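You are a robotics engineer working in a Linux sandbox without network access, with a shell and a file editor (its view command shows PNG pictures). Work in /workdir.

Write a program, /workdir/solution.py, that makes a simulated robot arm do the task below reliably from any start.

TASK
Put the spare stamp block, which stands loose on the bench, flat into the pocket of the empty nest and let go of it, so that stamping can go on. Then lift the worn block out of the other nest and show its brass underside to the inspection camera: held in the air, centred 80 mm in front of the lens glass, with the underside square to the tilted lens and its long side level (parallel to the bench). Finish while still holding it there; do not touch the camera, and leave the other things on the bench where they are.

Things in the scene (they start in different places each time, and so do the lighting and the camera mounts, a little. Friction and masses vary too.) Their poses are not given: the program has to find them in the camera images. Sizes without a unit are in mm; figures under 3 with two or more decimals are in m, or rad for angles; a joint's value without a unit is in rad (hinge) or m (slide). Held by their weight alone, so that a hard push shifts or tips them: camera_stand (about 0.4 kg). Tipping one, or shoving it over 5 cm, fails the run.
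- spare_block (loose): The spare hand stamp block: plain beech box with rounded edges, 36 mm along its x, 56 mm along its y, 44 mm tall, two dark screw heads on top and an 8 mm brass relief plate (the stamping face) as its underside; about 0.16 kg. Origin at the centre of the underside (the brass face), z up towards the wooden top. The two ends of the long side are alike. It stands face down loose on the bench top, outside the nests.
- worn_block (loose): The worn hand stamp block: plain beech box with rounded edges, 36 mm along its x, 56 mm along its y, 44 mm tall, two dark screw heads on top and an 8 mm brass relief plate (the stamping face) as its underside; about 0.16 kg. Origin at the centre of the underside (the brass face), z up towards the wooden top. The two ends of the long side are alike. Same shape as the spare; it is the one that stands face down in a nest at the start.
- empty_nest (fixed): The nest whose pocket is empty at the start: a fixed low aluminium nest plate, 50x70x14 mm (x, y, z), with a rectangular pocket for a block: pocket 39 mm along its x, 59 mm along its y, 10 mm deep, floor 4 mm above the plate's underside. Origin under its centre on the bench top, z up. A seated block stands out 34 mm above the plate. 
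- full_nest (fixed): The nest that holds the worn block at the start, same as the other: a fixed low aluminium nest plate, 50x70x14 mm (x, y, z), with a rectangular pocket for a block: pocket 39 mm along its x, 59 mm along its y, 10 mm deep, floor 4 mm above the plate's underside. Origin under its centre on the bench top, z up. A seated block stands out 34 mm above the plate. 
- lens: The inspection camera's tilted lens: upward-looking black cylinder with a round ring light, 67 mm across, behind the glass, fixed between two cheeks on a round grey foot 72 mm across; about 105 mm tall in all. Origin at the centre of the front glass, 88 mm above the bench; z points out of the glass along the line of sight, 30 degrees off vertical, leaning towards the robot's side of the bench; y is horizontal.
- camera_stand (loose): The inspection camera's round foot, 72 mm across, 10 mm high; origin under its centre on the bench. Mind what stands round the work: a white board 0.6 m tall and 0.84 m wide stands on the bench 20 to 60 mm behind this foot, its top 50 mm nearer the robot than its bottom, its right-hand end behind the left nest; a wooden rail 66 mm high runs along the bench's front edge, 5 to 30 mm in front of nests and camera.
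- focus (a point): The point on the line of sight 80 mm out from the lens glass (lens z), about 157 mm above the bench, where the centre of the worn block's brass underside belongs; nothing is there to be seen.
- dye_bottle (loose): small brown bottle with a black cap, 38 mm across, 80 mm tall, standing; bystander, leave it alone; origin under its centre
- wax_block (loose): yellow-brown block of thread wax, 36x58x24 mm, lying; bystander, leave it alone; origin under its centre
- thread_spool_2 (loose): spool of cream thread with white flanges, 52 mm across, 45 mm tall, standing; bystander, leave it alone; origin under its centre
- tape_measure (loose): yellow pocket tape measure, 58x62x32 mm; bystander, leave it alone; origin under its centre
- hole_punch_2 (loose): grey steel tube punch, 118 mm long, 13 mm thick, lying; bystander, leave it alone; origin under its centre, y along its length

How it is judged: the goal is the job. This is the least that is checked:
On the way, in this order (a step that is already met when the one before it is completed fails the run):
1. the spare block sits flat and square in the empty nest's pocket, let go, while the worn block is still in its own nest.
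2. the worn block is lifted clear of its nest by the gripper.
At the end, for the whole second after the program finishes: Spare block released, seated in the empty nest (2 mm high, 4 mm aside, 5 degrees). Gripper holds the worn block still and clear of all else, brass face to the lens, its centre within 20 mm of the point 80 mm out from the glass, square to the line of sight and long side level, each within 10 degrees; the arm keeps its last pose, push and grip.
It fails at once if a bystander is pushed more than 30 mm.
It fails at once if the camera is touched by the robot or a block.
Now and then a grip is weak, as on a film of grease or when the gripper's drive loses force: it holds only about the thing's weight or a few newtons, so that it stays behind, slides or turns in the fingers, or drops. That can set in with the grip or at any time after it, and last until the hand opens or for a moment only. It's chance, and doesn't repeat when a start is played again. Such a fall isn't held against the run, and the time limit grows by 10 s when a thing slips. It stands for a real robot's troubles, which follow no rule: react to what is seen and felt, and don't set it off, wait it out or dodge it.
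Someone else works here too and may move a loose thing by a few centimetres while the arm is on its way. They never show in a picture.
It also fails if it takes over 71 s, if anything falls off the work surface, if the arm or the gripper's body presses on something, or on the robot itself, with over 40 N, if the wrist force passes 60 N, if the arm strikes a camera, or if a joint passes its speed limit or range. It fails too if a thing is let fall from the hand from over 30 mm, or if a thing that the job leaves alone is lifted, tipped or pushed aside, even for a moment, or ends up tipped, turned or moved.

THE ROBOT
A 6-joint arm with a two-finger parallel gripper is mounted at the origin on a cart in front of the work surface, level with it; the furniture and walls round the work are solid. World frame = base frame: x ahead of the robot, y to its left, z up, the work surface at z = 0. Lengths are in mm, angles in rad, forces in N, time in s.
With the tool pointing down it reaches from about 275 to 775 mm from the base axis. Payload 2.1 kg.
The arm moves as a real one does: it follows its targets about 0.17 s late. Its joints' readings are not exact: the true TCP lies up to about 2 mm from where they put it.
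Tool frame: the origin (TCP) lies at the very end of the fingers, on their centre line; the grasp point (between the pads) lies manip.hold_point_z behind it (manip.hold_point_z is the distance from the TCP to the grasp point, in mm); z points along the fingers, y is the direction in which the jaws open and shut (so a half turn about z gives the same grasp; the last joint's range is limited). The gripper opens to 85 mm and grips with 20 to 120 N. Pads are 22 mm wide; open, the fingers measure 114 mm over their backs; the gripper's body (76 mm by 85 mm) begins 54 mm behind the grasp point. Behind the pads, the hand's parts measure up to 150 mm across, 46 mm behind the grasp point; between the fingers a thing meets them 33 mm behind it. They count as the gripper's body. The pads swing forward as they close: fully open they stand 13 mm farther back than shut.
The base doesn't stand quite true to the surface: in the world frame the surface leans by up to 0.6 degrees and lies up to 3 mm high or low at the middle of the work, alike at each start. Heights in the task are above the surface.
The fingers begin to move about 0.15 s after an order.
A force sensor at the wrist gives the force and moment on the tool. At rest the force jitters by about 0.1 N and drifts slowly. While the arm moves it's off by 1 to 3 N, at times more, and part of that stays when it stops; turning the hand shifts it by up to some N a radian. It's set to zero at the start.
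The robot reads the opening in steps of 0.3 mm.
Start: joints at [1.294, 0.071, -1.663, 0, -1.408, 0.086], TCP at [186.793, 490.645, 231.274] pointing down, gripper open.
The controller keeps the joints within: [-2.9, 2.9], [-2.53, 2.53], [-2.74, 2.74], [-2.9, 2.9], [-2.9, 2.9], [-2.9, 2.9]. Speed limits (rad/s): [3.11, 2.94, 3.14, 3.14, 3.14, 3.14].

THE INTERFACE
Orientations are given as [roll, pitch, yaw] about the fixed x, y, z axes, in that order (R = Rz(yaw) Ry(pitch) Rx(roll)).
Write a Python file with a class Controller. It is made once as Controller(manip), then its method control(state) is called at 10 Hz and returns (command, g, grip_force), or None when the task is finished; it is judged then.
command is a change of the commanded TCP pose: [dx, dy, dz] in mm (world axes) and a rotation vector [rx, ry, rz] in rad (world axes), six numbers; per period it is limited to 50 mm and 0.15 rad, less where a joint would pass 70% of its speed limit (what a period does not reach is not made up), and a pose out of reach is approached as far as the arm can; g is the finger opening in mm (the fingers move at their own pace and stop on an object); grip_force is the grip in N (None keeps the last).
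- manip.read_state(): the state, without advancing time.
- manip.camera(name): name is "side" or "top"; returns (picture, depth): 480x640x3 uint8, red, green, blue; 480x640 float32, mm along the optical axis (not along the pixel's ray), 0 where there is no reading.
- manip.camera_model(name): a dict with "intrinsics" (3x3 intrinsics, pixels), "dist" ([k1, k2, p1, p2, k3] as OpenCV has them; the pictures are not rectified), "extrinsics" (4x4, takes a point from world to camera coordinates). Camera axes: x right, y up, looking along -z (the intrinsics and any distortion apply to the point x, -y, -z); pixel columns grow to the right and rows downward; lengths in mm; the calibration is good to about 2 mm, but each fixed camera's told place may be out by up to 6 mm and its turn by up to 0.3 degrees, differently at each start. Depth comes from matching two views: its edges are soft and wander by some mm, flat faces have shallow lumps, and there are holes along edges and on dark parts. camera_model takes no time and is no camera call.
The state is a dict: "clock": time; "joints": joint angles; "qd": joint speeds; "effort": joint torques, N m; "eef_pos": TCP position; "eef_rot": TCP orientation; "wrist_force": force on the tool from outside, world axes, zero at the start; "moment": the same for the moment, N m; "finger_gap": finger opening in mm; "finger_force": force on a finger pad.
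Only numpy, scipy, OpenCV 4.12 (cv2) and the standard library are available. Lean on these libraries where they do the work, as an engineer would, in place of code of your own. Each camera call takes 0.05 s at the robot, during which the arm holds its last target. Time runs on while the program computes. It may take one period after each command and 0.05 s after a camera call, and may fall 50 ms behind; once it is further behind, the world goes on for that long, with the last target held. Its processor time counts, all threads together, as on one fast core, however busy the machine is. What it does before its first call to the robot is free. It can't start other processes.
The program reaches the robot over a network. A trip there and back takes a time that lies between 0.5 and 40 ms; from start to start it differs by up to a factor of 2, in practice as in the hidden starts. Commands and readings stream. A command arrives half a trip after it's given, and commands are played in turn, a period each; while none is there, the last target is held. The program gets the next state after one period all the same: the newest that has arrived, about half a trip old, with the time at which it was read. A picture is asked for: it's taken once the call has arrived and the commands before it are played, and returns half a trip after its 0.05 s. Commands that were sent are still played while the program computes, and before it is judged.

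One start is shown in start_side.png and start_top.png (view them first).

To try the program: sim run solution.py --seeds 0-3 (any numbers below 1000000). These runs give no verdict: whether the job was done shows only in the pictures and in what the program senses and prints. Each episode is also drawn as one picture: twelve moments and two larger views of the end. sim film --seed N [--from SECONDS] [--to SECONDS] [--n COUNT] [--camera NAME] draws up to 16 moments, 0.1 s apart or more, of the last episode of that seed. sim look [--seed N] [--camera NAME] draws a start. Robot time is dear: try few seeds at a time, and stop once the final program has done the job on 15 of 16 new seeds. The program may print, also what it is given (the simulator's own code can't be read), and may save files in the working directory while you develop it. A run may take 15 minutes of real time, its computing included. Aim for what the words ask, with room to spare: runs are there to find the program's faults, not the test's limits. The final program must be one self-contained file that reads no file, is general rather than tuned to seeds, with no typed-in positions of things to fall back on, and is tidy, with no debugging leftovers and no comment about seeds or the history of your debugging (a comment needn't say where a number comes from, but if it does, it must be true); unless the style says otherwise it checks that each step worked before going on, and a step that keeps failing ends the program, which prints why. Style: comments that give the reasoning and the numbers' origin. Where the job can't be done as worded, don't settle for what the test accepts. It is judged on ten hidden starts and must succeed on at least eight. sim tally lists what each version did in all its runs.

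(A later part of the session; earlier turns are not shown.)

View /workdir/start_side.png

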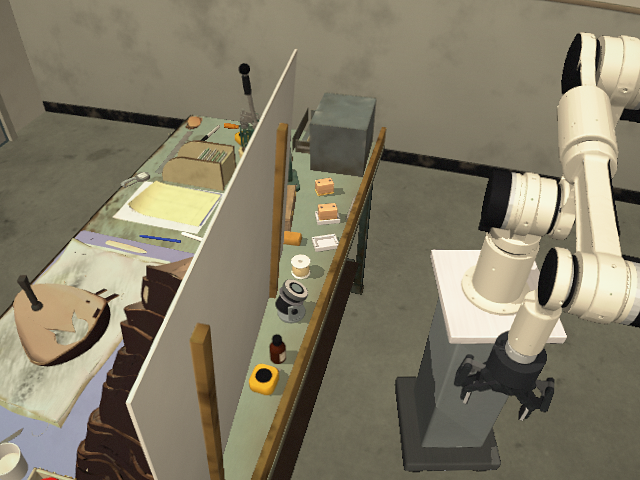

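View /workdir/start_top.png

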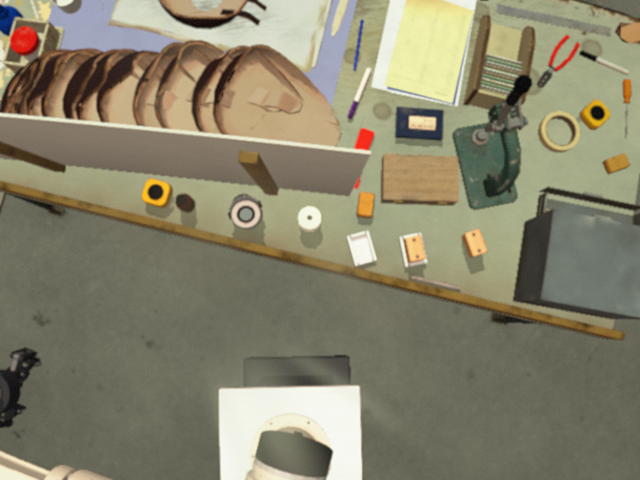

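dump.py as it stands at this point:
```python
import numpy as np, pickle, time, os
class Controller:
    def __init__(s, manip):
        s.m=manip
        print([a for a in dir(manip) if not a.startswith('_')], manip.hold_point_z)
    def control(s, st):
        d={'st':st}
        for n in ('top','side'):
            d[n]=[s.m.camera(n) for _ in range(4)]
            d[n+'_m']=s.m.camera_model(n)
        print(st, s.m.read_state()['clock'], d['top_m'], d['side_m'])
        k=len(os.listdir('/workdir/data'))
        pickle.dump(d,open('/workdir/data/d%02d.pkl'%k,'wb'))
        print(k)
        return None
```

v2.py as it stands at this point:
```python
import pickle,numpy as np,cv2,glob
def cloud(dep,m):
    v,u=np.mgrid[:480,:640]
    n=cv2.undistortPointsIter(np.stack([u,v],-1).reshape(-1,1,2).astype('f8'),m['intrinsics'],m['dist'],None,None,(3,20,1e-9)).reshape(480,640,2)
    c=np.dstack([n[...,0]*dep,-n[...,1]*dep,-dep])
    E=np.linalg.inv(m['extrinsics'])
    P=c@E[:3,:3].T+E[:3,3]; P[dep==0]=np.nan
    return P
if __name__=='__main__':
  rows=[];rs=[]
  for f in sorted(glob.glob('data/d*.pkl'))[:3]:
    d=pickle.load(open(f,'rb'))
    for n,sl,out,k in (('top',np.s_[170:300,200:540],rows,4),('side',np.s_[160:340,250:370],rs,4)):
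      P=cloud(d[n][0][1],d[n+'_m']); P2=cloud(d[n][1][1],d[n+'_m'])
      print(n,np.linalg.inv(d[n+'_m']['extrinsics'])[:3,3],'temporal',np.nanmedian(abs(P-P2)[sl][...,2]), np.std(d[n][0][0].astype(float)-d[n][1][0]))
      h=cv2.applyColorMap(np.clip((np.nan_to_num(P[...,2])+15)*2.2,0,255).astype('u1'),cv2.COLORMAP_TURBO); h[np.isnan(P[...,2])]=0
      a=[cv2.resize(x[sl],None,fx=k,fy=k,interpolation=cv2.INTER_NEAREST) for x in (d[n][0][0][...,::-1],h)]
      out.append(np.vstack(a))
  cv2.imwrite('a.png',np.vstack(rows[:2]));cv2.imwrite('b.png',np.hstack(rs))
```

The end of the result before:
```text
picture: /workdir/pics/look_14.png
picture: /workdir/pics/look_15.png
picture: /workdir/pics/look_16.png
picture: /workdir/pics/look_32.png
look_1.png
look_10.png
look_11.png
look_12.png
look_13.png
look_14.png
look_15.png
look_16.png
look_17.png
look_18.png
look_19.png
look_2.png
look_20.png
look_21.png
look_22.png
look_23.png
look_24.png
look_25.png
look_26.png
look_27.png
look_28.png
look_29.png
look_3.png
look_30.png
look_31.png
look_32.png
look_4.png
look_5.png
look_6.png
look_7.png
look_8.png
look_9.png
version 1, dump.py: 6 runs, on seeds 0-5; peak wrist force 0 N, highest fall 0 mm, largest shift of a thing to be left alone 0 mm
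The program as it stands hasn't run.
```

```bash
cd /workdir; python3 -c "
import cv2,numpy as np
print(cv2.imread('pics/look_1.png').shape)
t=[cv2.resize(cv2.imread(f'pics/look_{i}.png')[160:310,170:560],None,fx=1.6,fy=1.6,interpolation=cv2.INTER_CUBIC) for i in range(1,17)]
cv2.imwrite('a.png',np.vstack([np.hstack(t[i:i+2]) for i in range(0,16,2)]))
t=[cv2.resize(cv2.imread(f'pics/look_{i}.png')[150:345,250:370],None,fx=2,fy=2,interpolation=cv2.INTER_CUBIC) for i in range(17,33)]
cv2.imwrite('b.png',np.vstack([np.hstack(t[i:i+8]) for i in range(0,16,8)]))
"
```

View /workdir/a.png

View /workdir/b.png

```text
(480, 640, 3)
```

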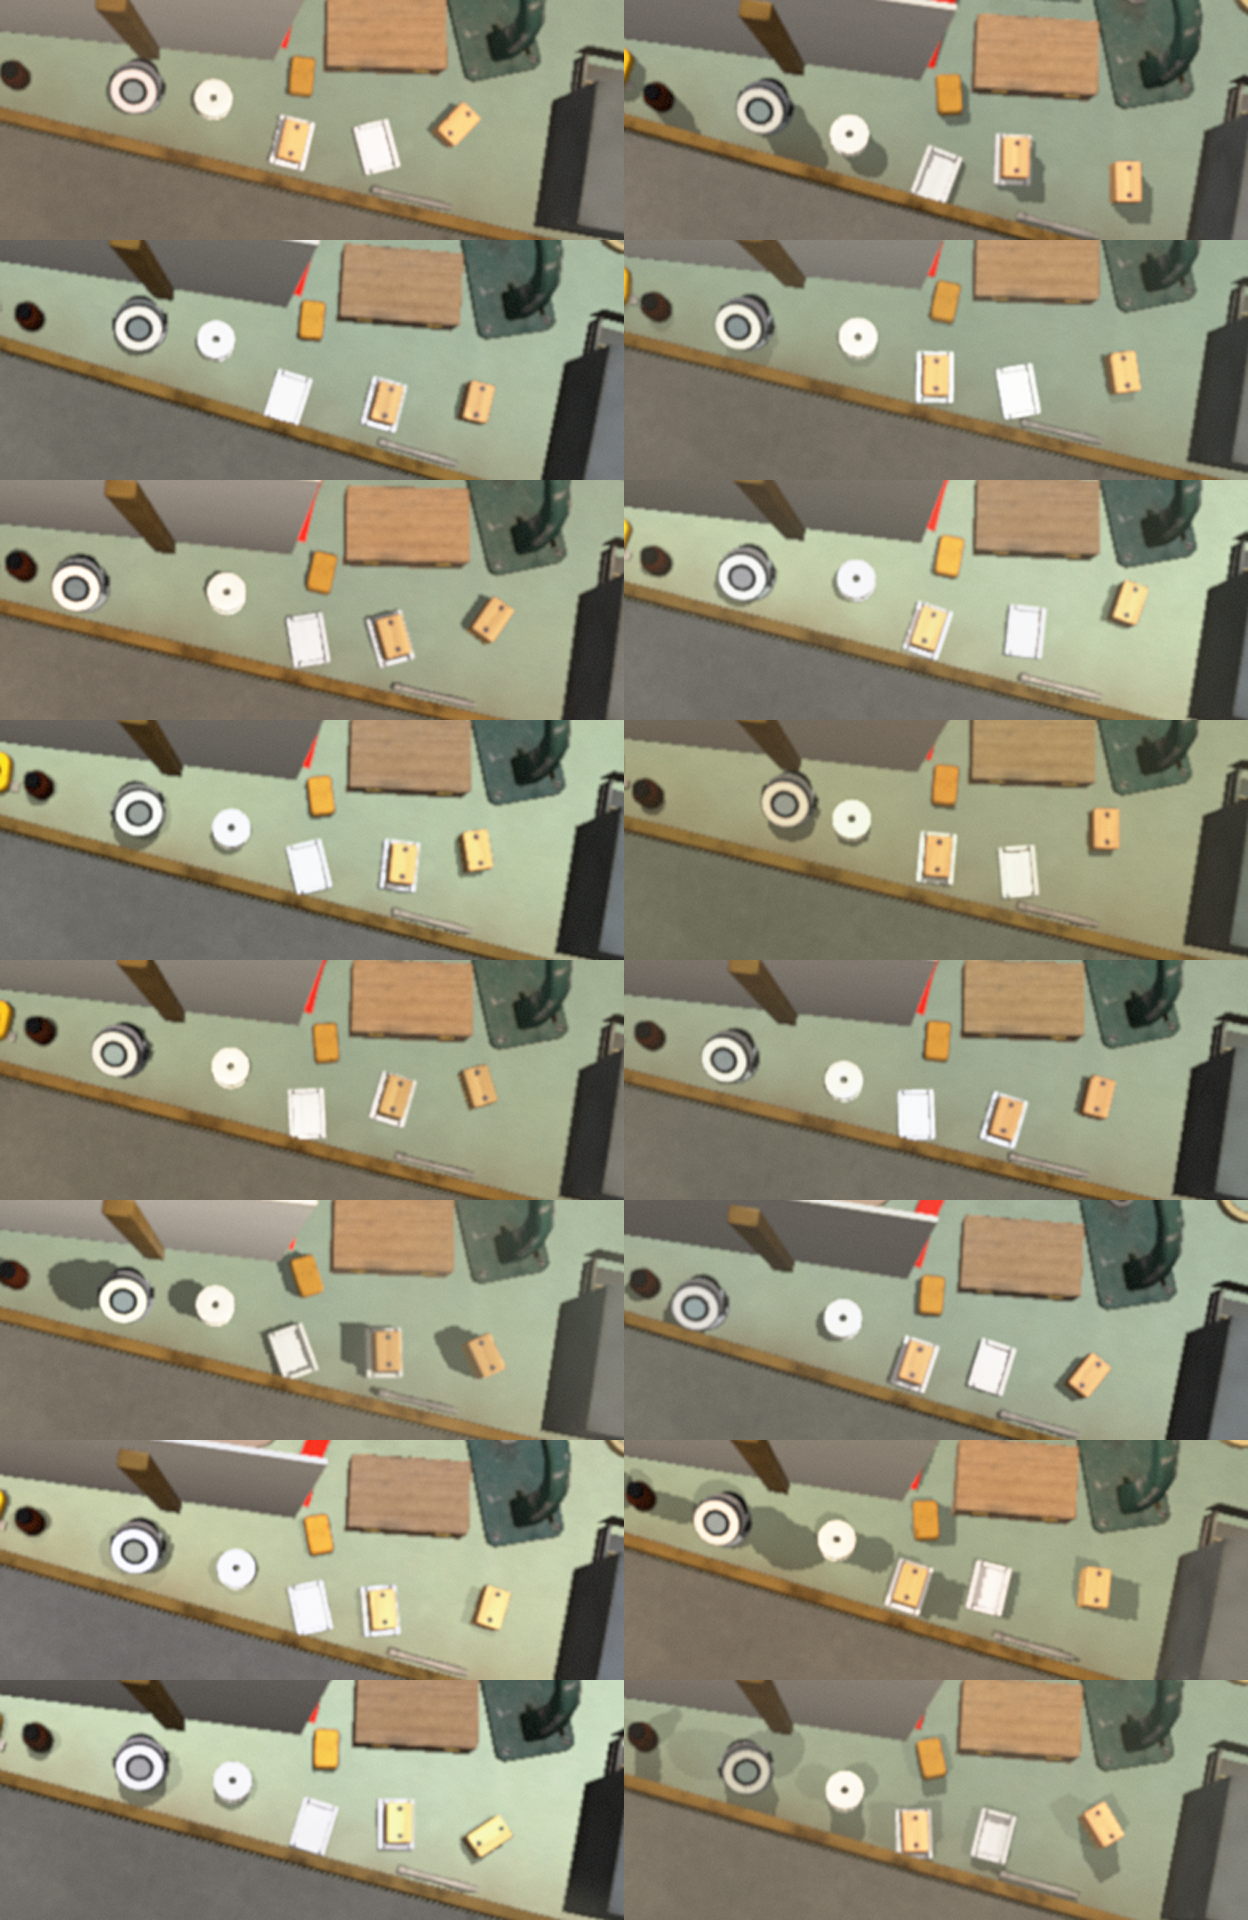

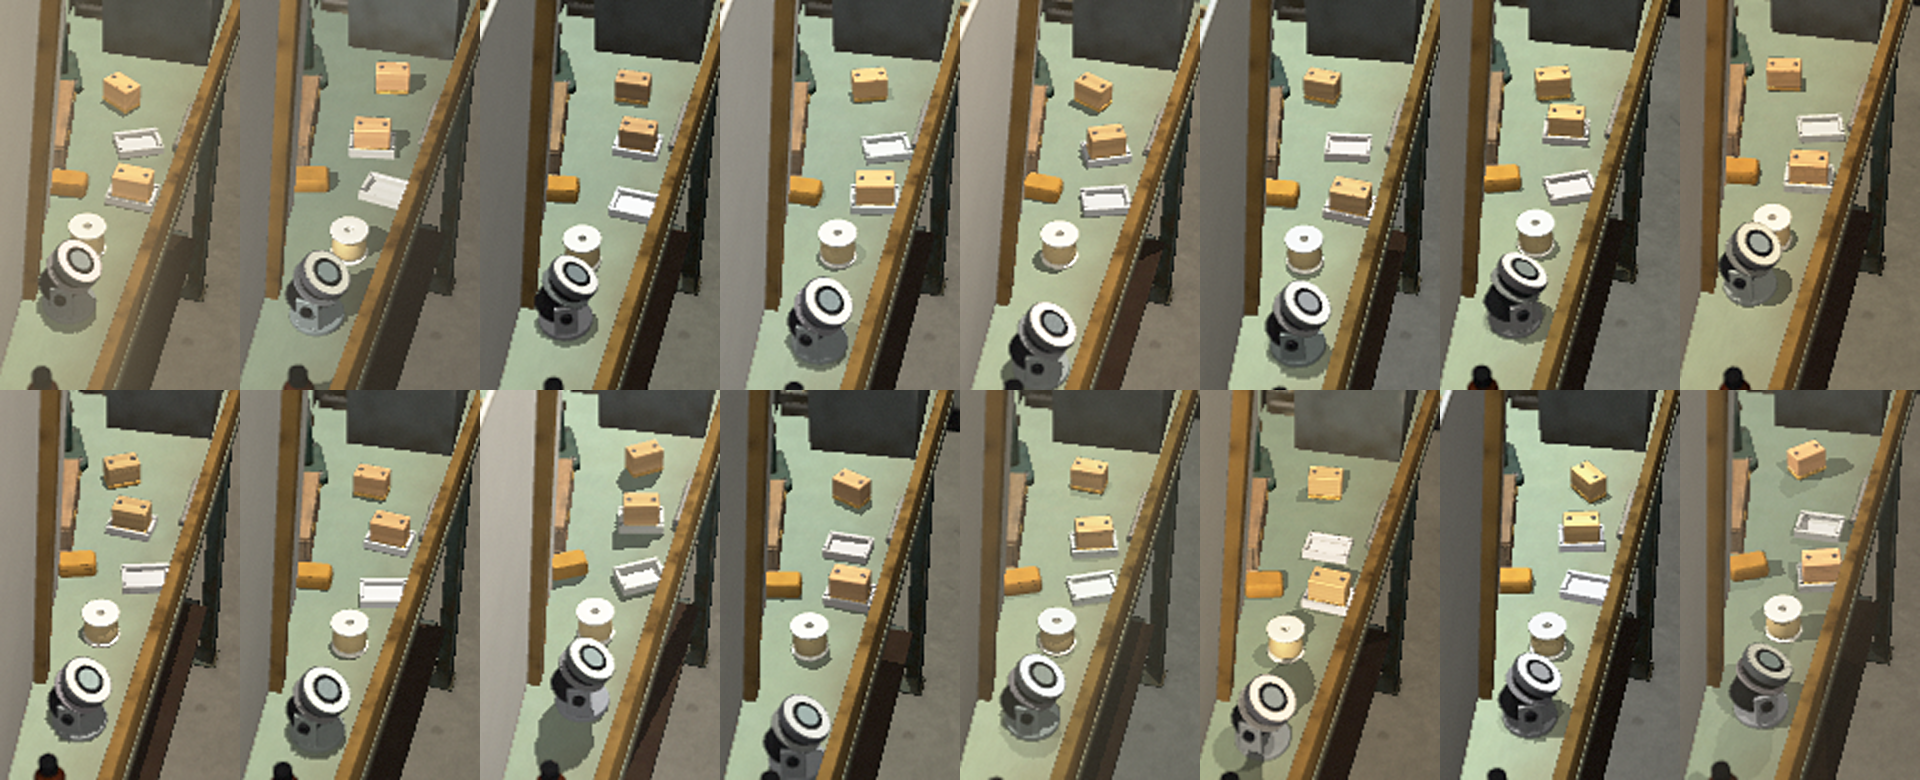

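```bash
cd /workdir; cat > dump.py <<'E'
import numpy as np, pickle
class Controller:
    def __init__(s, manip): s.m=manip
    def control(s, st):
        d={'st':st}
        for n in ('top','side'):
            d[n]=[s.m.camera(n) for _ in range(4)]
            d[n+'_m']=s.m.camera_model(n)
        k=int(abs(d['top_m']['extrinsics'][0,3])*1000)
        pickle.dump(d,open('/workdir/data/d%d.pkl'%k,'wb'))
        print(k)
E
sim run dump.py --seeds 10-25 | grep -v -e peaks -e printed | paste - - | head -20
cat > v3.py <<'E'
import pickle,numpy as np,cv2,glob
from v2 import cloud
rows=[]
for f in sorted(glob.glob('data/d*.pkl'))[6:14]:
    d=pickle.load(open(f,'rb'))
    out=[]
    for n,sl in (('top',np.s_[170:300,200:540]),('side',np.s_[160:290,250:370])):
        I=np.mean([x[0] for x in d[n]],0)
        L=np.log(I+8)
        a=L[...,0]-L[...,1]; b=L[...,1]-L[...,2]
        A=np.clip((a+.15)*400,0,255).astype('u1');B=np.clip((b+.1)*250,0,255).astype('u1')
        out.append(np.hstack([I[sl][...,::-1].astype('u1'),cv2.applyColorMap(A,cv2.COLORMAP_TURBO)[sl],cv2.applyColorMap(B,cv2.COLORMAP_TURBO)[sl]]))
    rows.append(np.hstack(out))
cv2.imwrite('a.png',cv2.resize(np.vstack(rows),None,fx=1.4,fy=1.4))
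E
python3 v3.py
```

View /workdir/a.png

```text
seed 10: ran (1.74 s)	    67137
seed 11: ran (1.75 s)	    62633
seed 12: ran (1.76 s)	    77698
seed 13: ran (1.77 s)	    41734
seed 14: ran (1.77 s)	    42855
seed 15: ran (1.74 s)	    48042
seed 16: ran (1.74 s)	    57731
seed 17: ran (1.75 s)	    46169
seed 18: ran (1.77 s)	    40585
seed 19: ran (1.75 s)	    50125
seed 20: ran (1.76 s)	    74100
seed 21: ran (1.77 s)	    80264
seed 22: ran (1.74 s)	    64536
seed 23: ran (1.74 s)	    95851
seed 24: ran (1.75 s)	    42769
seed 25: ran (1.77 s)	    87258
16 run
```

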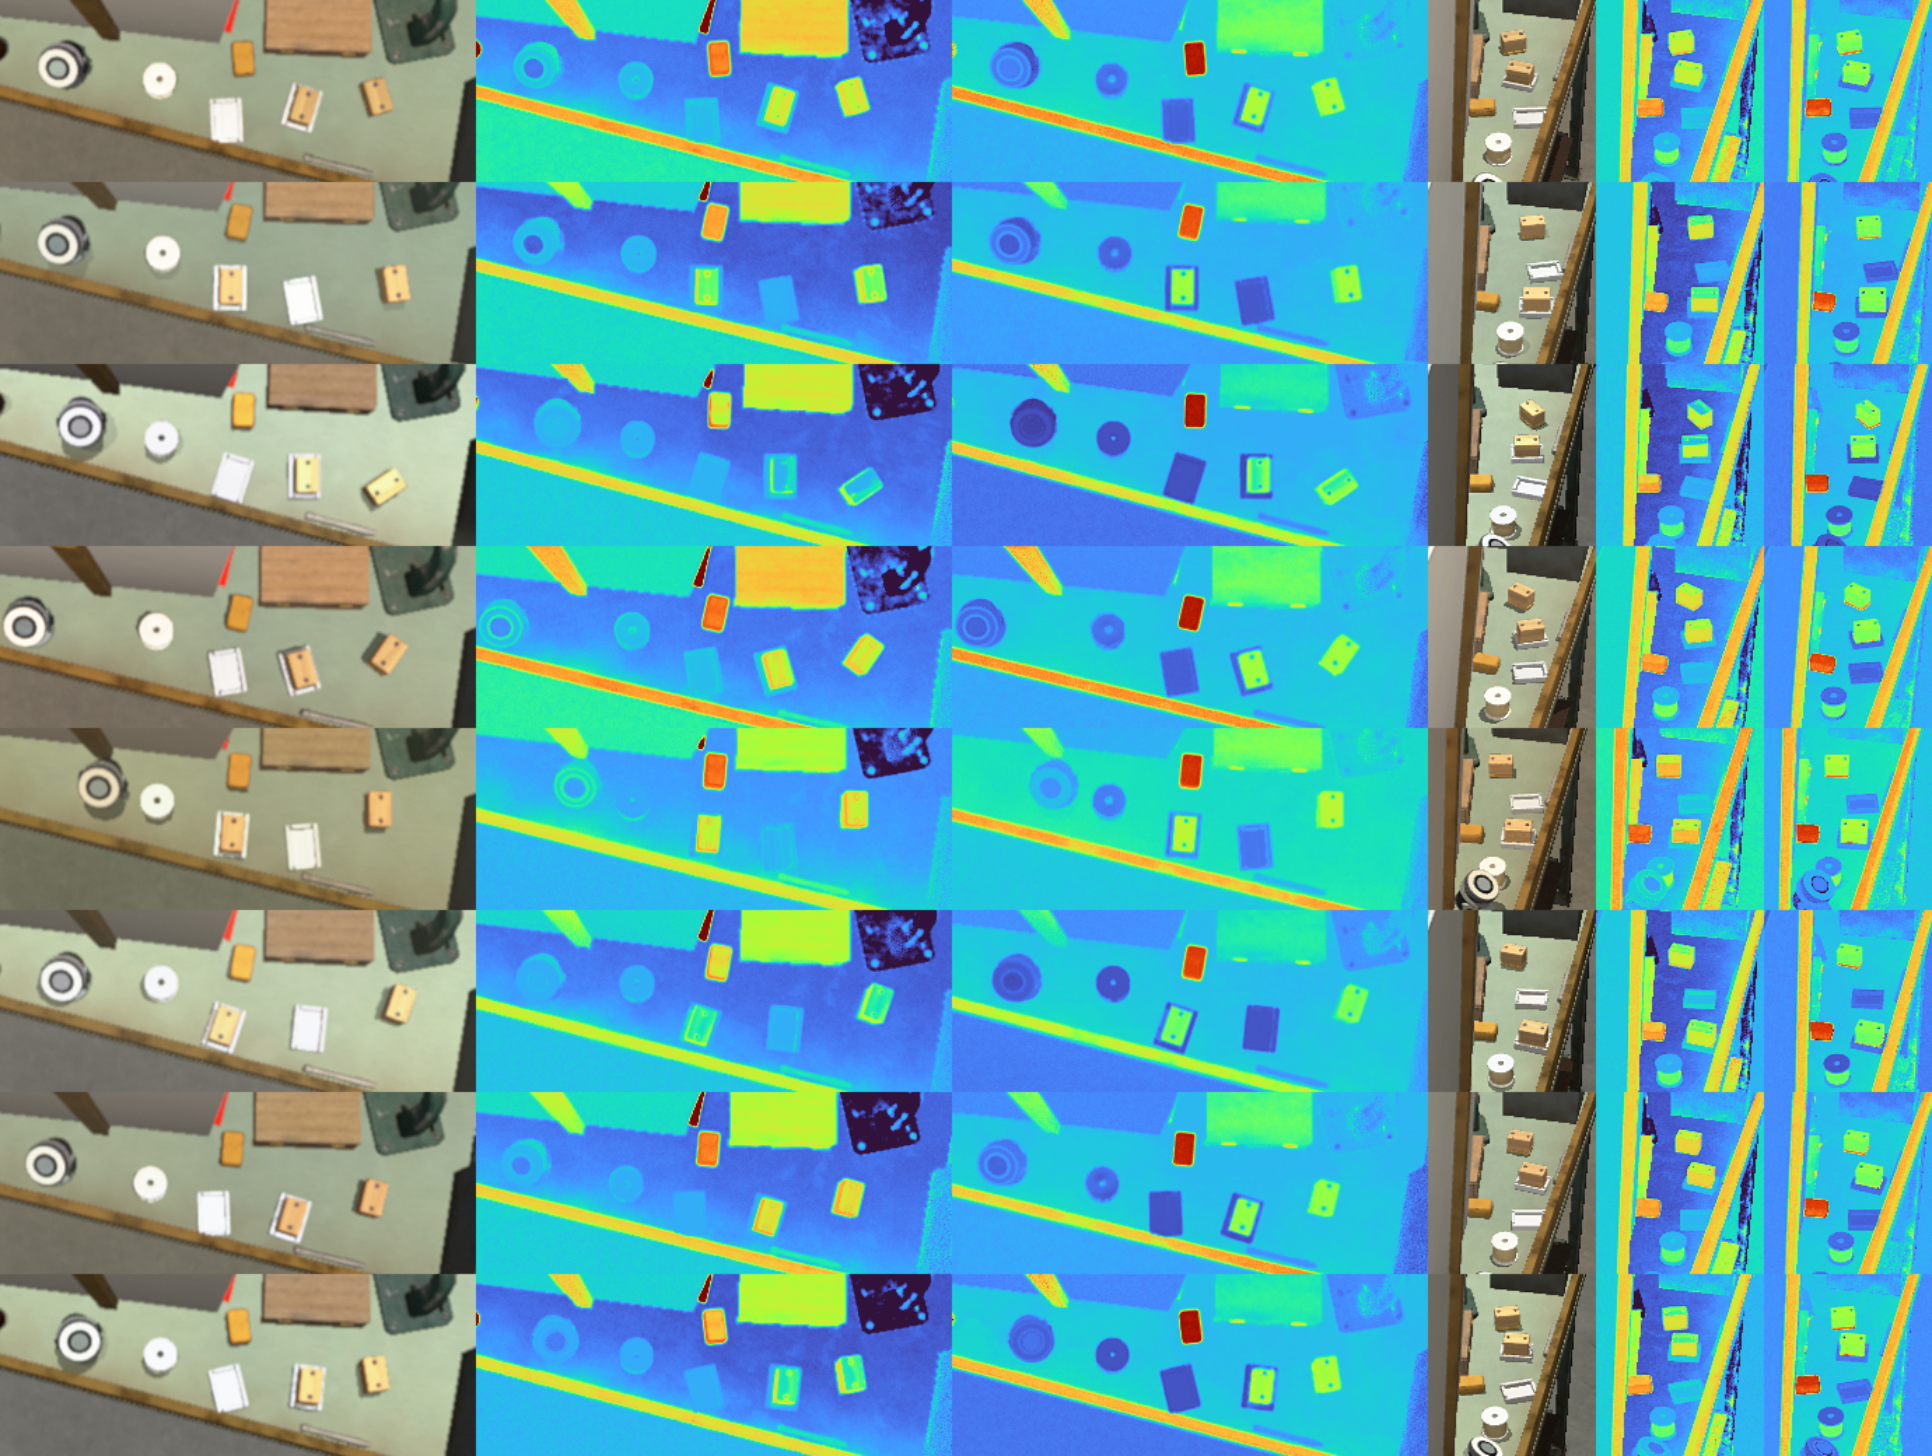

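```bash
cd /workdir; cat > v4.py <<'E'
import pickle,numpy as np,cv2,glob
from v2 import cloud
np.set_printoptions(precision=2,suppress=True,linewidth=200)
rows=[]
for f in sorted(glob.glob('data/d*.pkl')):
    d=pickle.load(open(f,'rb'))
    n='top'
    I=np.mean([x[0] for x in d[n]],0); D=np.array([x[1] for x in d[n]]); D=D.sum(0)/np.maximum((D>0).sum(0),1)
    P=cloud(D,d[n+'_m']); L=np.log(I+8); c=L[...,0]-L[...,2]
    r=np.hypot(P[...,0],P[...,1]); reach=(r>275)&(r<700)
    b=reach&(abs(P[...,2])<15); ref=np.median(c[b]); c=c-ref
    print(f,'ref %.2f'%ref,'z %.1f'%np.median(P[b][:,2]))
    for nm,m in (('warm',c>.16),('cool',c<-.1)):
        m=cv2.morphologyEx((m&(P[...,2]>-30)&(r<800)).astype('u1'),cv2.MORPH_OPEN,np.ones((3,3)))
        k,lab,st,_=cv2.connectedComponentsWithStats(m)
        for i in range(1,k):
            if 200<st[i,4]<1300:
                q=P[lab==i]; p=np.nanmedian(q,0)
                if len(rows)<22 and np.hypot(*p[:2])<700 and p[2]<130: print('   ',nm,st[i,4],p,np.percentile(c[lab==i],[10,50,90]))
    rows.append(0)
E
python3 v4.py | head -150
```

```text
data/d00.pkl ref 0.19 z -2.1
    warm 638 [592.62 308.12  26.15] [0.47 1.59 1.71]
    warm 424 [ 557.21 -176.34   15.85] [0.45 1.01 1.05]
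    warm 492 [ 476.34 -414.67   30.82] [0.31 0.42 0.53]
    warm 477 [ 439.91 -275.57   39.36] [0.28 0.41 0.51]
    cool 343 [504.97 -49.01  36.61] [-0.14 -0.13 -0.12]
    cool 443 [ 448.95 -141.03   -0.95] [-0.12 -0.12 -0.11]
data/d01.pkl ref 0.09 z 2.2
    warm 614 [593.59 294.16  27.11] [0.42 1.64 1.74]
    warm 407 [ 558.9  -189.97   21.41] [0.42 1.03 1.06]
    warm 498 [ 469.69 -412.88   36.24] [0.31 0.39 0.51]
    warm 428 [ 433.07 -288.73   43.96] [0.3  0.37 0.47]
data/d02.pkl ref 0.11 z 4.2
    warm 644 [599.44 304.34  30.07] [0.41 1.6  1.71]
    warm 431 [ 560.47 -179.12   22.09] [0.41 1.03 1.06]
    warm 441 [ 458.83 -166.87   47.35] [0.32 0.42 0.47]
    warm 534 [ 437.53 -406.41   37.2 ] [0.32 0.44 0.52]
    cool 700 [128.09  93.32   1.8 ] [-0.1 -0.1 -0.1]
data/d03.pkl ref 0.13 z 7.4
    warm 626 [592.37 296.42  36.28] [0.39 1.62 1.76]
    warm 407 [ 566.64 -183.19   27.94] [0.48 1.05 1.08]
    warm 531 [ 477.3  -416.1    42.42] [0.34 0.46 0.55]
    warm 435 [ 455.39 -165.5    50.39] [0.33 0.44 0.5 ]
data/d04.pkl ref 0.18 z -4.8
    warm 600 [595.89 295.74  20.57] [0.4  1.54 1.67]
    warm 403 [ 554.24 -182.8    16.68] [0.41 0.96 1.04]
    warm 480 [ 453.31 -400.45   29.29] [0.19 0.26 0.46]
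    warm 360 [ 451.7  -153.48   34.73] [0.18 0.24 0.34]
    cool 742 [530.25  56.2   78.16] [-0.24 -0.21 -0.18]
    cool 490 [520.18 -56.32  29.28] [-0.2  -0.19 -0.16]
    cool 755 [ 465.88 -283.64    0.74] [-0.2  -0.19 -0.18]
data/d05.pkl ref 0.12 z -1.5
    warm 625 [593.56 309.22  23.68] [0.37 1.56 1.68]
    warm 414 [ 551.43 -179.99   15.61] [0.44 0.99 1.06]
    warm 487 [ 481.18 -412.57   32.03] [0.26 0.33 0.49]
    warm 407 [ 438.21 -285.74   40.01] [0.26 0.32 0.43]
    cool 773 [522.22  71.93  83.52] [-0.16 -0.14 -0.13]
    cool 448 [509.84 -44.32  36.57] [-0.14 -0.14 -0.13]
    cool 732 [ 453.14 -154.4     2.05] [-0.14 -0.13 -0.13]
data/d40585.pkl ref 0.15 z -1.2
    warm 615 [593.91 303.63  27.74] [0.38 1.61 1.73]
    warm 408 [ 556.97 -179.53   15.59] [0.36 1.03 1.06]
    warm 482 [ 489.48 -392.96   28.34] [0.29 0.48 0.51]
    warm 408 [ 474.53 -273.99   35.3 ] [0.28 0.48 0.52]
    cool 424 [ 453.37 -150.01    2.98] [-0.12 -0.12 -0.11]
data/d41734.pkl ref 0.09 z 6.3
    warm 635 [598.79 295.76  33.34] [0.35 1.32 1.48]
    warm 421 [ 566.16 -178.23   26.96] [0.38 0.93 0.95]
    warm 532 [ 459.96 -419.91   40.31] [0.32 0.44 0.5 ]
    warm 421 [ 459.19 -160.25   49.63] [0.29 0.44 0.5 ]
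data/d42769.pkl ref 0.10 z 0.9
    warm 607 [587.01 317.9   25.33] [0.39 1.49 1.6 ]
    warm 417 [ 554.71 -173.34   19.72] [0.41 0.96 1.04]
    warm 390 [ 450.89 -271.77   38.06] [0.17 0.27 0.4 ]
    warm 469 [ 430.07 -397.16   32.83] [0.17 0.31 0.43]
    cool 796 [525.53  80.39  84.45] [-0.12 -0.11 -0.11]
    cool 397 [508.3  -42.67  39.08] [-0.11 -0.11 -0.1 ]
    cool 658 [ 447.75 -156.55    5.1 ] [-0.11 -0.11 -0.1 ]
data/d42855.pkl ref 0.14 z 1.0
    warm 641 [582.04 316.59  26.62] [0.41 1.64 1.76]
    warm 429 [ 553.06 -181.4    20.02] [0.4  1.04 1.07]
    warm 512 [ 477.01 -412.79   35.7 ] [0.31 0.47 0.52]
    warm 470 [ 457.98 -273.99   40.27] [0.29 0.47 0.52]
    cool 517 [ 458.76 -157.68    6.87] [-0.12 -0.12 -0.11]
data/d46169.pkl ref 0.22 z 0.4
    warm 632 [590.23 300.61  27.68] [0.38 1.31 1.43]
    warm 426 [ 556.36 -182.23   18.38] [0.36 0.91 0.94]
    warm 506 [ 487.23 -400.73   30.35] [0.29 0.43 0.48]
    warm 407 [ 453.65 -167.26   42.89] [0.29 0.42 0.48]
    cool 408 [509.   -51.11  36.01] [-0.17 -0.17 -0.14]
    cool 560 [ 433.01 -280.44    3.86] [-0.17 -0.16 -0.12]
data/d48042.pkl ref 0.13 z 1.4
    warm 603 [595.26 300.42  26.92] [0.34 1.27 1.36]
    warm 418 [ 560.6  -182.47   22.8 ] [0.39 0.86 0.89]
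    warm 490 [ 489.04 -428.14   39.01] [0.24 0.31 0.41]
    warm 399 [ 455.4  -150.3    45.66] [0.26 0.31 0.37]
    cool 638 [522.88  98.66  84.79] [-0.14 -0.12 -0.11]
    cool 443 [526.94 -52.85  38.63] [-0.14 -0.13 -0.12]
    cool 659 [ 456.11 -286.21    5.44] [-0.13 -0.13 -0.12]
data/d50125.pkl ref 0.12 z 5.4
    warm 604 [595.82 307.28  33.76] [0.32 1.29 1.47]
    warm 403 [ 562.13 -177.54   21.43] [0.39 1.03 1.06]
    warm 491 [ 474.81 -398.85   38.5 ] [0.3  0.5  0.55]
    warm 399 [ 446.19 -266.7    47.88] [0.32 0.49 0.55]
    cool 692 [ 459.24 -144.54   10.21] [-0.14 -0.13 -0.13]
data/d57731.pkl ref 0.12 z 3.0
    warm 604 [590.11 288.05  27.32] [0.4  1.61 1.73]
    warm 414 [ 554.06 -186.63   21.26] [0.41 1.01 1.09]
    warm 497 [ 472.17 -402.66   38.59] [0.3  0.4  0.53]
    warm 408 [ 454.16 -296.95   41.26] [0.29 0.39 0.53]
    cool 291 [520.73  67.37  83.77] [-0.11 -0.11 -0.1 ]
    cool 421 [506.2  -58.5   42.64] [-0.14 -0.13 -0.13]
    cool 704 [ 454.6  -170.09    9.14] [-0.13 -0.13 -0.12]
    cool 474 [-14.34 133.1   -2.83] [-0.12 -0.11 -0.11]
data/d62633.pkl ref 0.11 z -0.4
    warm 650 [589.91 292.13  21.95] [0.36 1.61 1.77]
    warm 432 [ 554.76 -188.85   16.5 ] [0.46 1.05 1.08]
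    warm 477 [ 461.7  -276.7    38.45] [0.33 0.46 0.53]
    warm 552 [ 430.25 -431.63   34.47] [0.32 0.47 0.55]
data/d64536.pkl ref 0.16 z -1.3
    warm 603 [594.75 302.41  25.69] [0.4  1.52 1.66]
    warm 404 [ 556.78 -184.     17.92] [0.43 0.98 1.06]
    warm 478 [ 452.28 -427.63   35.71] [0.21 0.28 0.47]
    warm 392 [ 447.68 -270.01   39.53] [0.2  0.25 0.38]
    cool 768 [523.09  72.17  81.73] [-0.2  -0.17 -0.12]
    cool 463 [505.25 -65.54  34.92] [-0.18 -0.17 -0.15]
    cool 721 [ 453.58 -173.45    4.6 ] [-0.17 -0.17 -0.16]
data/d67137.pkl ref 0.16 z -2.5
    warm 612 [593.29 296.87  27.69] [0.37 1.34 1.47]
    warm 407 [ 557.7  -184.15   15.6 ] [0.39 0.95 0.99]
    warm 486 [ 478.54 -402.19   30.56] [0.33 0.42 0.51]
    warm 398 [ 461.12 -166.48   38.69] [0.31 0.41 0.48]
    cool 499 [ 453.11 -286.57    0.48] [-0.14 -0.13 -0.11]
data/d74100.pkl ref 0.12 z 6.8
    warm 648 [586.52 287.19  30.73] [0.41 1.52 1.67]
    warm 437 [ 557.19 -190.92   26.4 ] [0.4  1.01 1.03]
    warm 458 [ 446.19 -297.68   45.69] [0.25 0.44 0.46]
    warm 505 [ 436.72 -436.26   42.2 ] [0.27 0.44 0.46]
data/d77698.pkl ref 0.08 z 3.7
    warm 609 [589.58 310.24  29.2 ] [0.43 1.68 1.81]
    warm 403 [ 562.19 -179.17   21.97] [0.39 1.05 1.09]
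    warm 400 [ 444.62 -282.74   41.67] [0.31 0.46 0.53]
    warm 484 [ 448.66 -412.77   37.83] [0.31 0.46 0.53]
data/d80264.pkl ref 0.09 z 12.4
    warm 609 [591.37 310.87  43.78] [0.36 1.32 1.44]
    warm 410 [ 561.54 -175.65   34.16] [0.4  0.95 0.97]
    warm 405 [ 461.47 -152.85   58.1 ] [0.31 0.45 0.49]
    warm 486 [ 450.46 -395.46   49.17] [0.31 0.46 0.54]
data/d87258.pkl ref 0.14 z -3.4
    warm 633 [589.27 308.33  19.48] [0.38 1.33 1.51]
    warm 425 [ 551.15 -184.53   16.86] [0.37 0.9  0.92]
    warm 533 [ 458.57 -427.14   26.8 ] [0.3  0.39 0.45]
data/d95851.pkl ref 0.18 z -0.5
    warm 634 [598.37 305.1   25.5 ] [0.41 1.55 1.69]
    warm 431 [ 555.18 -184.3    18.62] [0.41 1.02 1.05]
    warm 424 [ 458.27 -161.13   43.01] [0.31 0.44 0.46]
    warm 537 [ 460.87 -424.24   35.09] [0.32 0.45 0.53]
    cool 279 [520.96 -56.07  37.77] [-0.12 -0.11 -0.11]
    cool 387 [ 458.93 -285.      1.52] [-0.15 -0.13 -0.11]
    cool 630 [103.81 130.04  -6.46] [-0.11 -0.11 -0.1 ]
    cool 993 [-18.94 127.43  -3.63] [-0.15 -0.15 -0.14]
```

```bash
cd /workdir; cat > vis.py <<'E'
import itertools
import cv2
import numpy as np
from scipy import ndimage, optimize
from scipy.spatial.transform import Rotation as Rot

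BLOCK = np.array([36.0, 56.0, 44.0])
NEST = np.array([50.0, 70.0, 14.0])
UNIT_BOX = np.array(list(itertools.product((-.5, .5), (-.5, .5), (0, 1))))

def turn(axis, angle):
    return Rot.from_euler(axis, angle).as_matrix()

class Camera:
    def __init__(self, model):
        self.K, self.dist = model["intrinsics"], model["dist"]
        flip = np.diag([1.0, -1.0, -1.0])
        self.R = flip @ model["extrinsics"][:3, :3]
        self.place = -self.R.T @ flip @ model["extrinsics"][:3, 3]
    def project(self, points):
        local = (np.reshape(points, (-1, 3)) - self.place) @ self.R.T
        return cv2.projectPoints(local, np.zeros(3), np.zeros(3), self.K, self.dist)[0][:, 0]
    def rays(self, pixels):
        flat = cv2.undistortPoints(np.reshape(pixels, (-1, 1, 2)).astype(float), self.K, self.dist)[:, 0]
        return np.c_[flat, np.ones(len(flat))] @ self.R
    def at_height(self, pixels, z):
        rays = self.rays(pixels)
        return self.place + rays * ((z - self.place[2]) / rays[:, 2:])

def sample(img, uv):
    return ndimage.map_coordinates(img, [uv[..., 1], uv[..., 0]], order=1, mode="nearest")
E
cat > t1.py <<'E'
from vis import *
import pickle,glob
from v2 import cloud
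np.set_printoptions(precision=1,suppress=True,linewidth=200)
prof={'top':[],'side':[]}
def ring(c,az,r,dz,n=48):
    R=turn('z',az)@turn('y',-np.pi/6); t=np.linspace(0,2*np.pi,n,endpoint=False)
    r=np.array(r,float)[:,None];dz=np.array(dz,float)[:,None]
    return (np.stack([r*np.cos(t),r*np.sin(t),dz+0*t],-1)@R.T+c)
tiles=[]
for f in sorted(glob.glob('data/d*.pkl')):
    d=pickle.load(open(f,'rb'))
    P=cloud(d['top'][0][1],d['top_m']); m=(abs(P[...,2]-90)<15)&(np.hypot(P[...,0]-520,P[...,1]-90)<75)&(P[...,0]<555)
    c0=np.median(P[m],0); c0[2]=88
    out=[]
    for n in ('top','side'):
        cam=Camera(d[n+'_m']); I=np.mean([x[0] for x in d[n]],0); G=cv2.GaussianBlur(I.mean(2),(0,0),.5)
        def sc(p,rs,sg):
            return -(sample(G,cam.project(ring([p[0],p[1],88],p[2]/30,rs,[-2]*len(rs)))).reshape(len(rs),-1).mean(1)@sg)
        A=([10,17,25],[.5,-1,.5])
        b=min(([c0[0]+i,c0[1]+j,0] for i in range(-21,22,3) for j in range(-21,22,3)),key=lambda p:sc(p,*A))
        p=optimize.minimize(sc,b,args=([18,22,30,34],[-1,1,1,-1]),method='Nelder-Mead',options=dict(initial_simplex=b+np.r_[[[0,0,0]],np.eye(3)*3])).x
        out+= [p[0],p[1],np.degrees(p[2]/30)]
        rs=np.arange(8,40.); prof[n].append(sample(G,cam.project(ring([p[0],p[1],88],p[2]/30,rs,-2+0*rs))).reshape(len(rs),-1).mean(1))
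        R=turn('z',p[2]/30)@turn('y',-np.pi/6); g=np.mgrid[45:-45:-.6,45:-45:-.6].reshape(2,-1).T
        uv=cam.project(np.c_[g,np.full(len(g),-2)]@R.T+[p[0],p[1],88]).reshape(150,150,2).astype('f4')
        tiles.append(cv2.remap(I[...,::-1].astype('u1'),uv[...,0],uv[...,1],cv2.INTER_CUBIC))
    print(f,np.array(out))
for n in prof: print(np.c_[rs,np.mean(prof[n],0)].T)
cv2.imwrite('a.png',np.vstack([np.hstack(tiles[i:i+8]) for i in range(0,40,8)]))
E
python3 t1.py
```

View /workdir/a.png

```text
data/d00.pkl [520.6  58.3  14.3 523.3  46.9  10.8]
data/d01.pkl [529.4 115.3 -26.3 529.6 114.1 -20.5]
data/d02.pkl [532.1  72.1 -24.9 524.5  79.6 -18.4]
data/d03.pkl [534.4  80.7  -9.7 536.1  88.2  -3.8]
data/d04.pkl [526.   55.9   1.8 526.9  54.6   8.3]
data/d05.pkl [518.7  73.4  -4.4 524.6  73.1  -0.8]
data/d40585.pkl [530.6 114.7 -19.7 528.8 113.9 -13.6]
data/d41734.pkl [526.7 105.9 -26.  518.   99.5 -21.2]
data/d42769.pkl [517.7  81.5   4.8 525.2  65.5   5.7]
data/d42855.pkl [525.8 154.   -5.2 532.2 145.3  -0.9]
data/d46169.pkl [522.5  37.9 -19.3 525.7  25.1 -14.8]
data/d48042.pkl [521.2 100.1 -10.4 517.8  99.   -6.6]
data/d50125.pkl [529.1 120.5 -24.9 532.6 113.8 -19. ]
data/d57731.pkl [519.   66.8  20.7 525.4  64.4  19.6]
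data/d62633.pkl [515.5  71.1 -20.9 532.4  67.7 -14.6]
data/d64536.pkl [519.4  73.8  -6.7 517.3  73.4  -3.2]
data/d67137.pkl [530.3  52.6 -15.3 529.7  57.8 -11.5]
data/d74100.pkl [516.9  64.2   0.4 524.5  63.1  -0.9]
data/d77698.pkl [533.2  62.5   5.1 533.6  57.9   7.2]
data/d80264.pkl [526.8 152.3  -2.1 514.1 146.4  -1.5]
data/d87258.pkl [514.5  72.4  11.9 517.1  77.3  18.6]
data/d95851.pkl [531.9 107.7 -23.7 529.8 108.7 -20.2]
[[  8.    9.   10.   11.   12.   13.   14.   15.   16.   17.   18.   19.   20.   21.   22.   23.   24.   25.   26.   27.   28.   29.   30.   31.   32.   33.   34.   35.   36.   37.   38.   39. ]
 [159.8 158.7 155.8 149.8 139.8 125.9 109.9  96.5  92.  100.5 122.2 151.6 181.6 206.4 223.2 232.5 236.9 238.6 238.6 237.1 233.2 224.9 210.9 190.5 166.6 144.1 126.9 117.7 115.5 118.  122.4 126.8]]
[[  8.    9.   10.   11.   12.   13.   14.   15.   16.   17.   18.   19.   20.   21.   22.   23.   24.   25.   26.   27.   28.   29.   30.   31.   32.   33.   34.   35.   36.   37.   38.   39. ]
 [163.3 162.5 160.1 154.5 143.6 126.1 103.5  81.9  68.4  68.3  82.5 112.3 150.9 188.2 215.1 230.  237.4 240.4 240.9 239.4 234.9 225.6 209.7 186.7 162.  142.5 131.3 126.4 125.2 126.1 127.8 129.4]]
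```

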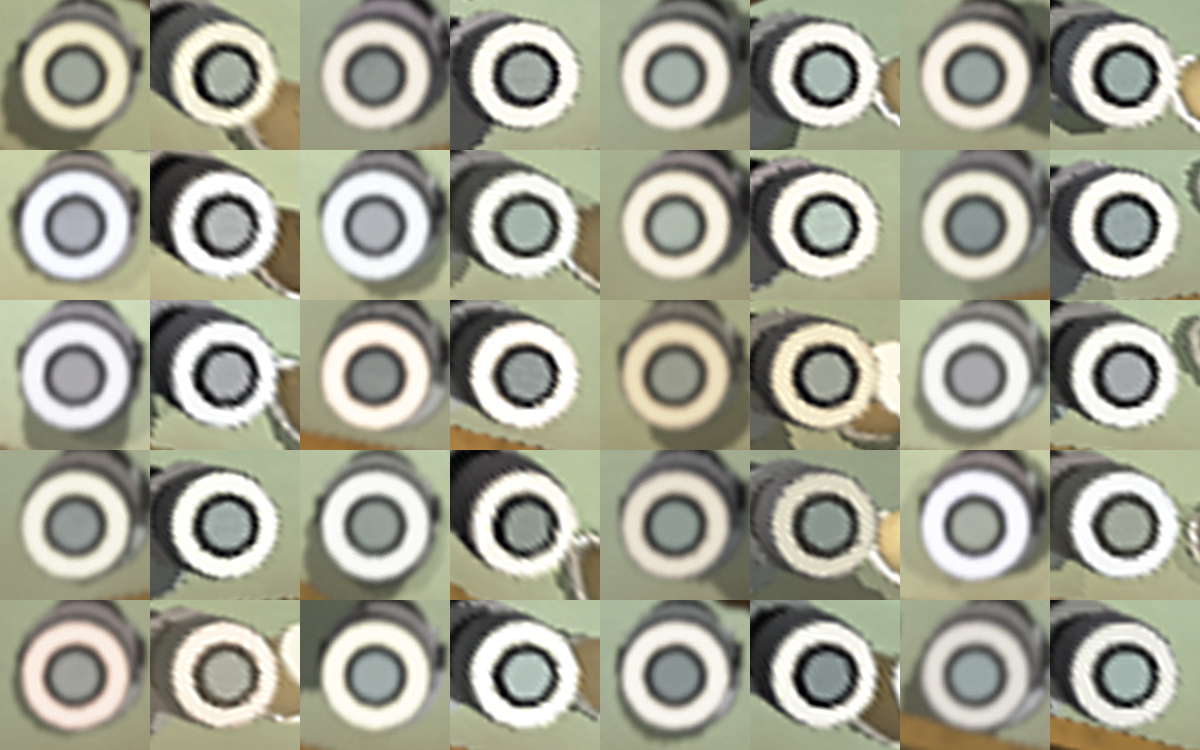

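```bash
cd /workdir; cat > t2.py <<'E'
exec(open('t1.py').read().split('tiles=[]')[0])
S=[]
for f in sorted(glob.glob('data/d*.pkl')):
    d=pickle.load(open(f,'rb'))
    P=cloud(d['top'][0][1],d['top_m']); m=(abs(P[...,2]-90)<15)&(np.hypot(P[...,0]-520,P[...,1]-90)<75)&(P[...,0]<555)
    c0=np.median(P[m],0)
    for n in ('top','side'):
        cam=Camera(d[n+'_m']); I=np.mean([x[0] for x in d[n]],0); G=cv2.GaussianBlur(I.mean(2),(0,0),.5)
        def sc(p,rs,sg): return -(sample(G,cam.project(ring([p[0],p[1],88],p[2]/30,rs,[-2]*len(rs)))).reshape(len(rs),-1).mean(1)@sg)
        b=min(([c0[0]+i,c0[1]+j,0] for i in range(-21,22,3) for j in range(-21,22,3)),key=lambda p:sc(p,[10,17,25],[.5,-1,.5]))
        S.append((cam,G,b))
def edge(cam,G,p,r,dz):
    uv=cam.project(ring([p[0],p[1],88],p[2]/30,[r],[dz])); t=np.roll(uv,1,0)-np.roll(uv,-1,0); n=t[:,::-1]*[1,-1]; n/=np.linalg.norm(n,axis=1)[:,None]
    n*=np.sign((n*(uv-uv.mean(0))).sum(1))[:,None]
    return np.tanh((sample(G,uv-.6*n)-sample(G,uv+.6*n))/60).mean()
for dz in (0,-2,-4,-6,-8):
  for E in ([(13.5,0,1),(19.3,0,-1),(31.7,dz,2)],[(13.5,0,1),(31.7,dz,2)]):
    o=[]
    for cam,G,b in S:
        r=optimize.minimize(lambda p:-sum(w*edge(cam,G,p,r,z) for r,z,w in E),b,method='Nelder-Mead',options=dict(initial_simplex=b+np.r_[[[0,0,0]],np.eye(3)*3],xatol=.05,fatol=1e-3))
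        o.append([*r.x[:2],np.degrees(r.x[2]/30),-100*r.fun])
    o=np.array(o); df=o[::2]-o[1::2]
    print(dz,len(E),'score',o[::2,3].mean().round(1),o[1::2,3].mean().round(1),'diff',df.mean(0)[:3],df.std(0)[:3],'az',o[::2,2].mean().round(1),o[1::2,2].mean().round(1))
E
python3 t2.py
```

```text
0 3 score 294.8 334.5 diff [-1.4  0.8 -5. ] [6.2 6.  4.8] az -7.8 -2.8
0 2 score 209.3 240.6 diff [-1.5  0.7 -6.4] [6.2 6.  5.3] az -8.0 -1.6
-2 3 score 295.5 339.9 diff [-1.4  1.5 -2. ] [6.2 6.  4.3] az -5.9 -4.0
-2 2 score 209.9 245.0 diff [-1.4  1.6 -3.6] [6.2 6.  4.8] az -6.0 -2.4
-4 3 score 292.9 330.0 diff [-1.3  2.2  1.4] [6.2 6.  3.6] az -4.4 -5.8
-4 2 score 207.7 236.8 diff [-1.3  2.4 -0.1] [6.2 6.  5.3] az -4.4 -4.3
-6 3 score 286.8 299.9 diff [-1.3  2.7  4.7] [6.2 6.1 4.6] az -2.8 -7.5
-6 2 score 202.9 211.6 diff [-1.3  3.1  3.4] [6.2 6.1 4. ] az -2.3 -5.7
-8 3 score 277.7 259.6 diff [-1.6  2.3 14.2] [6.3 6.1 5.1] az -0.9 -15.1
-8 2 score 195.1 174.7 diff [-1.   4.2  6.7] [6.  6.7 6.7] az -0.5 -7.2
```

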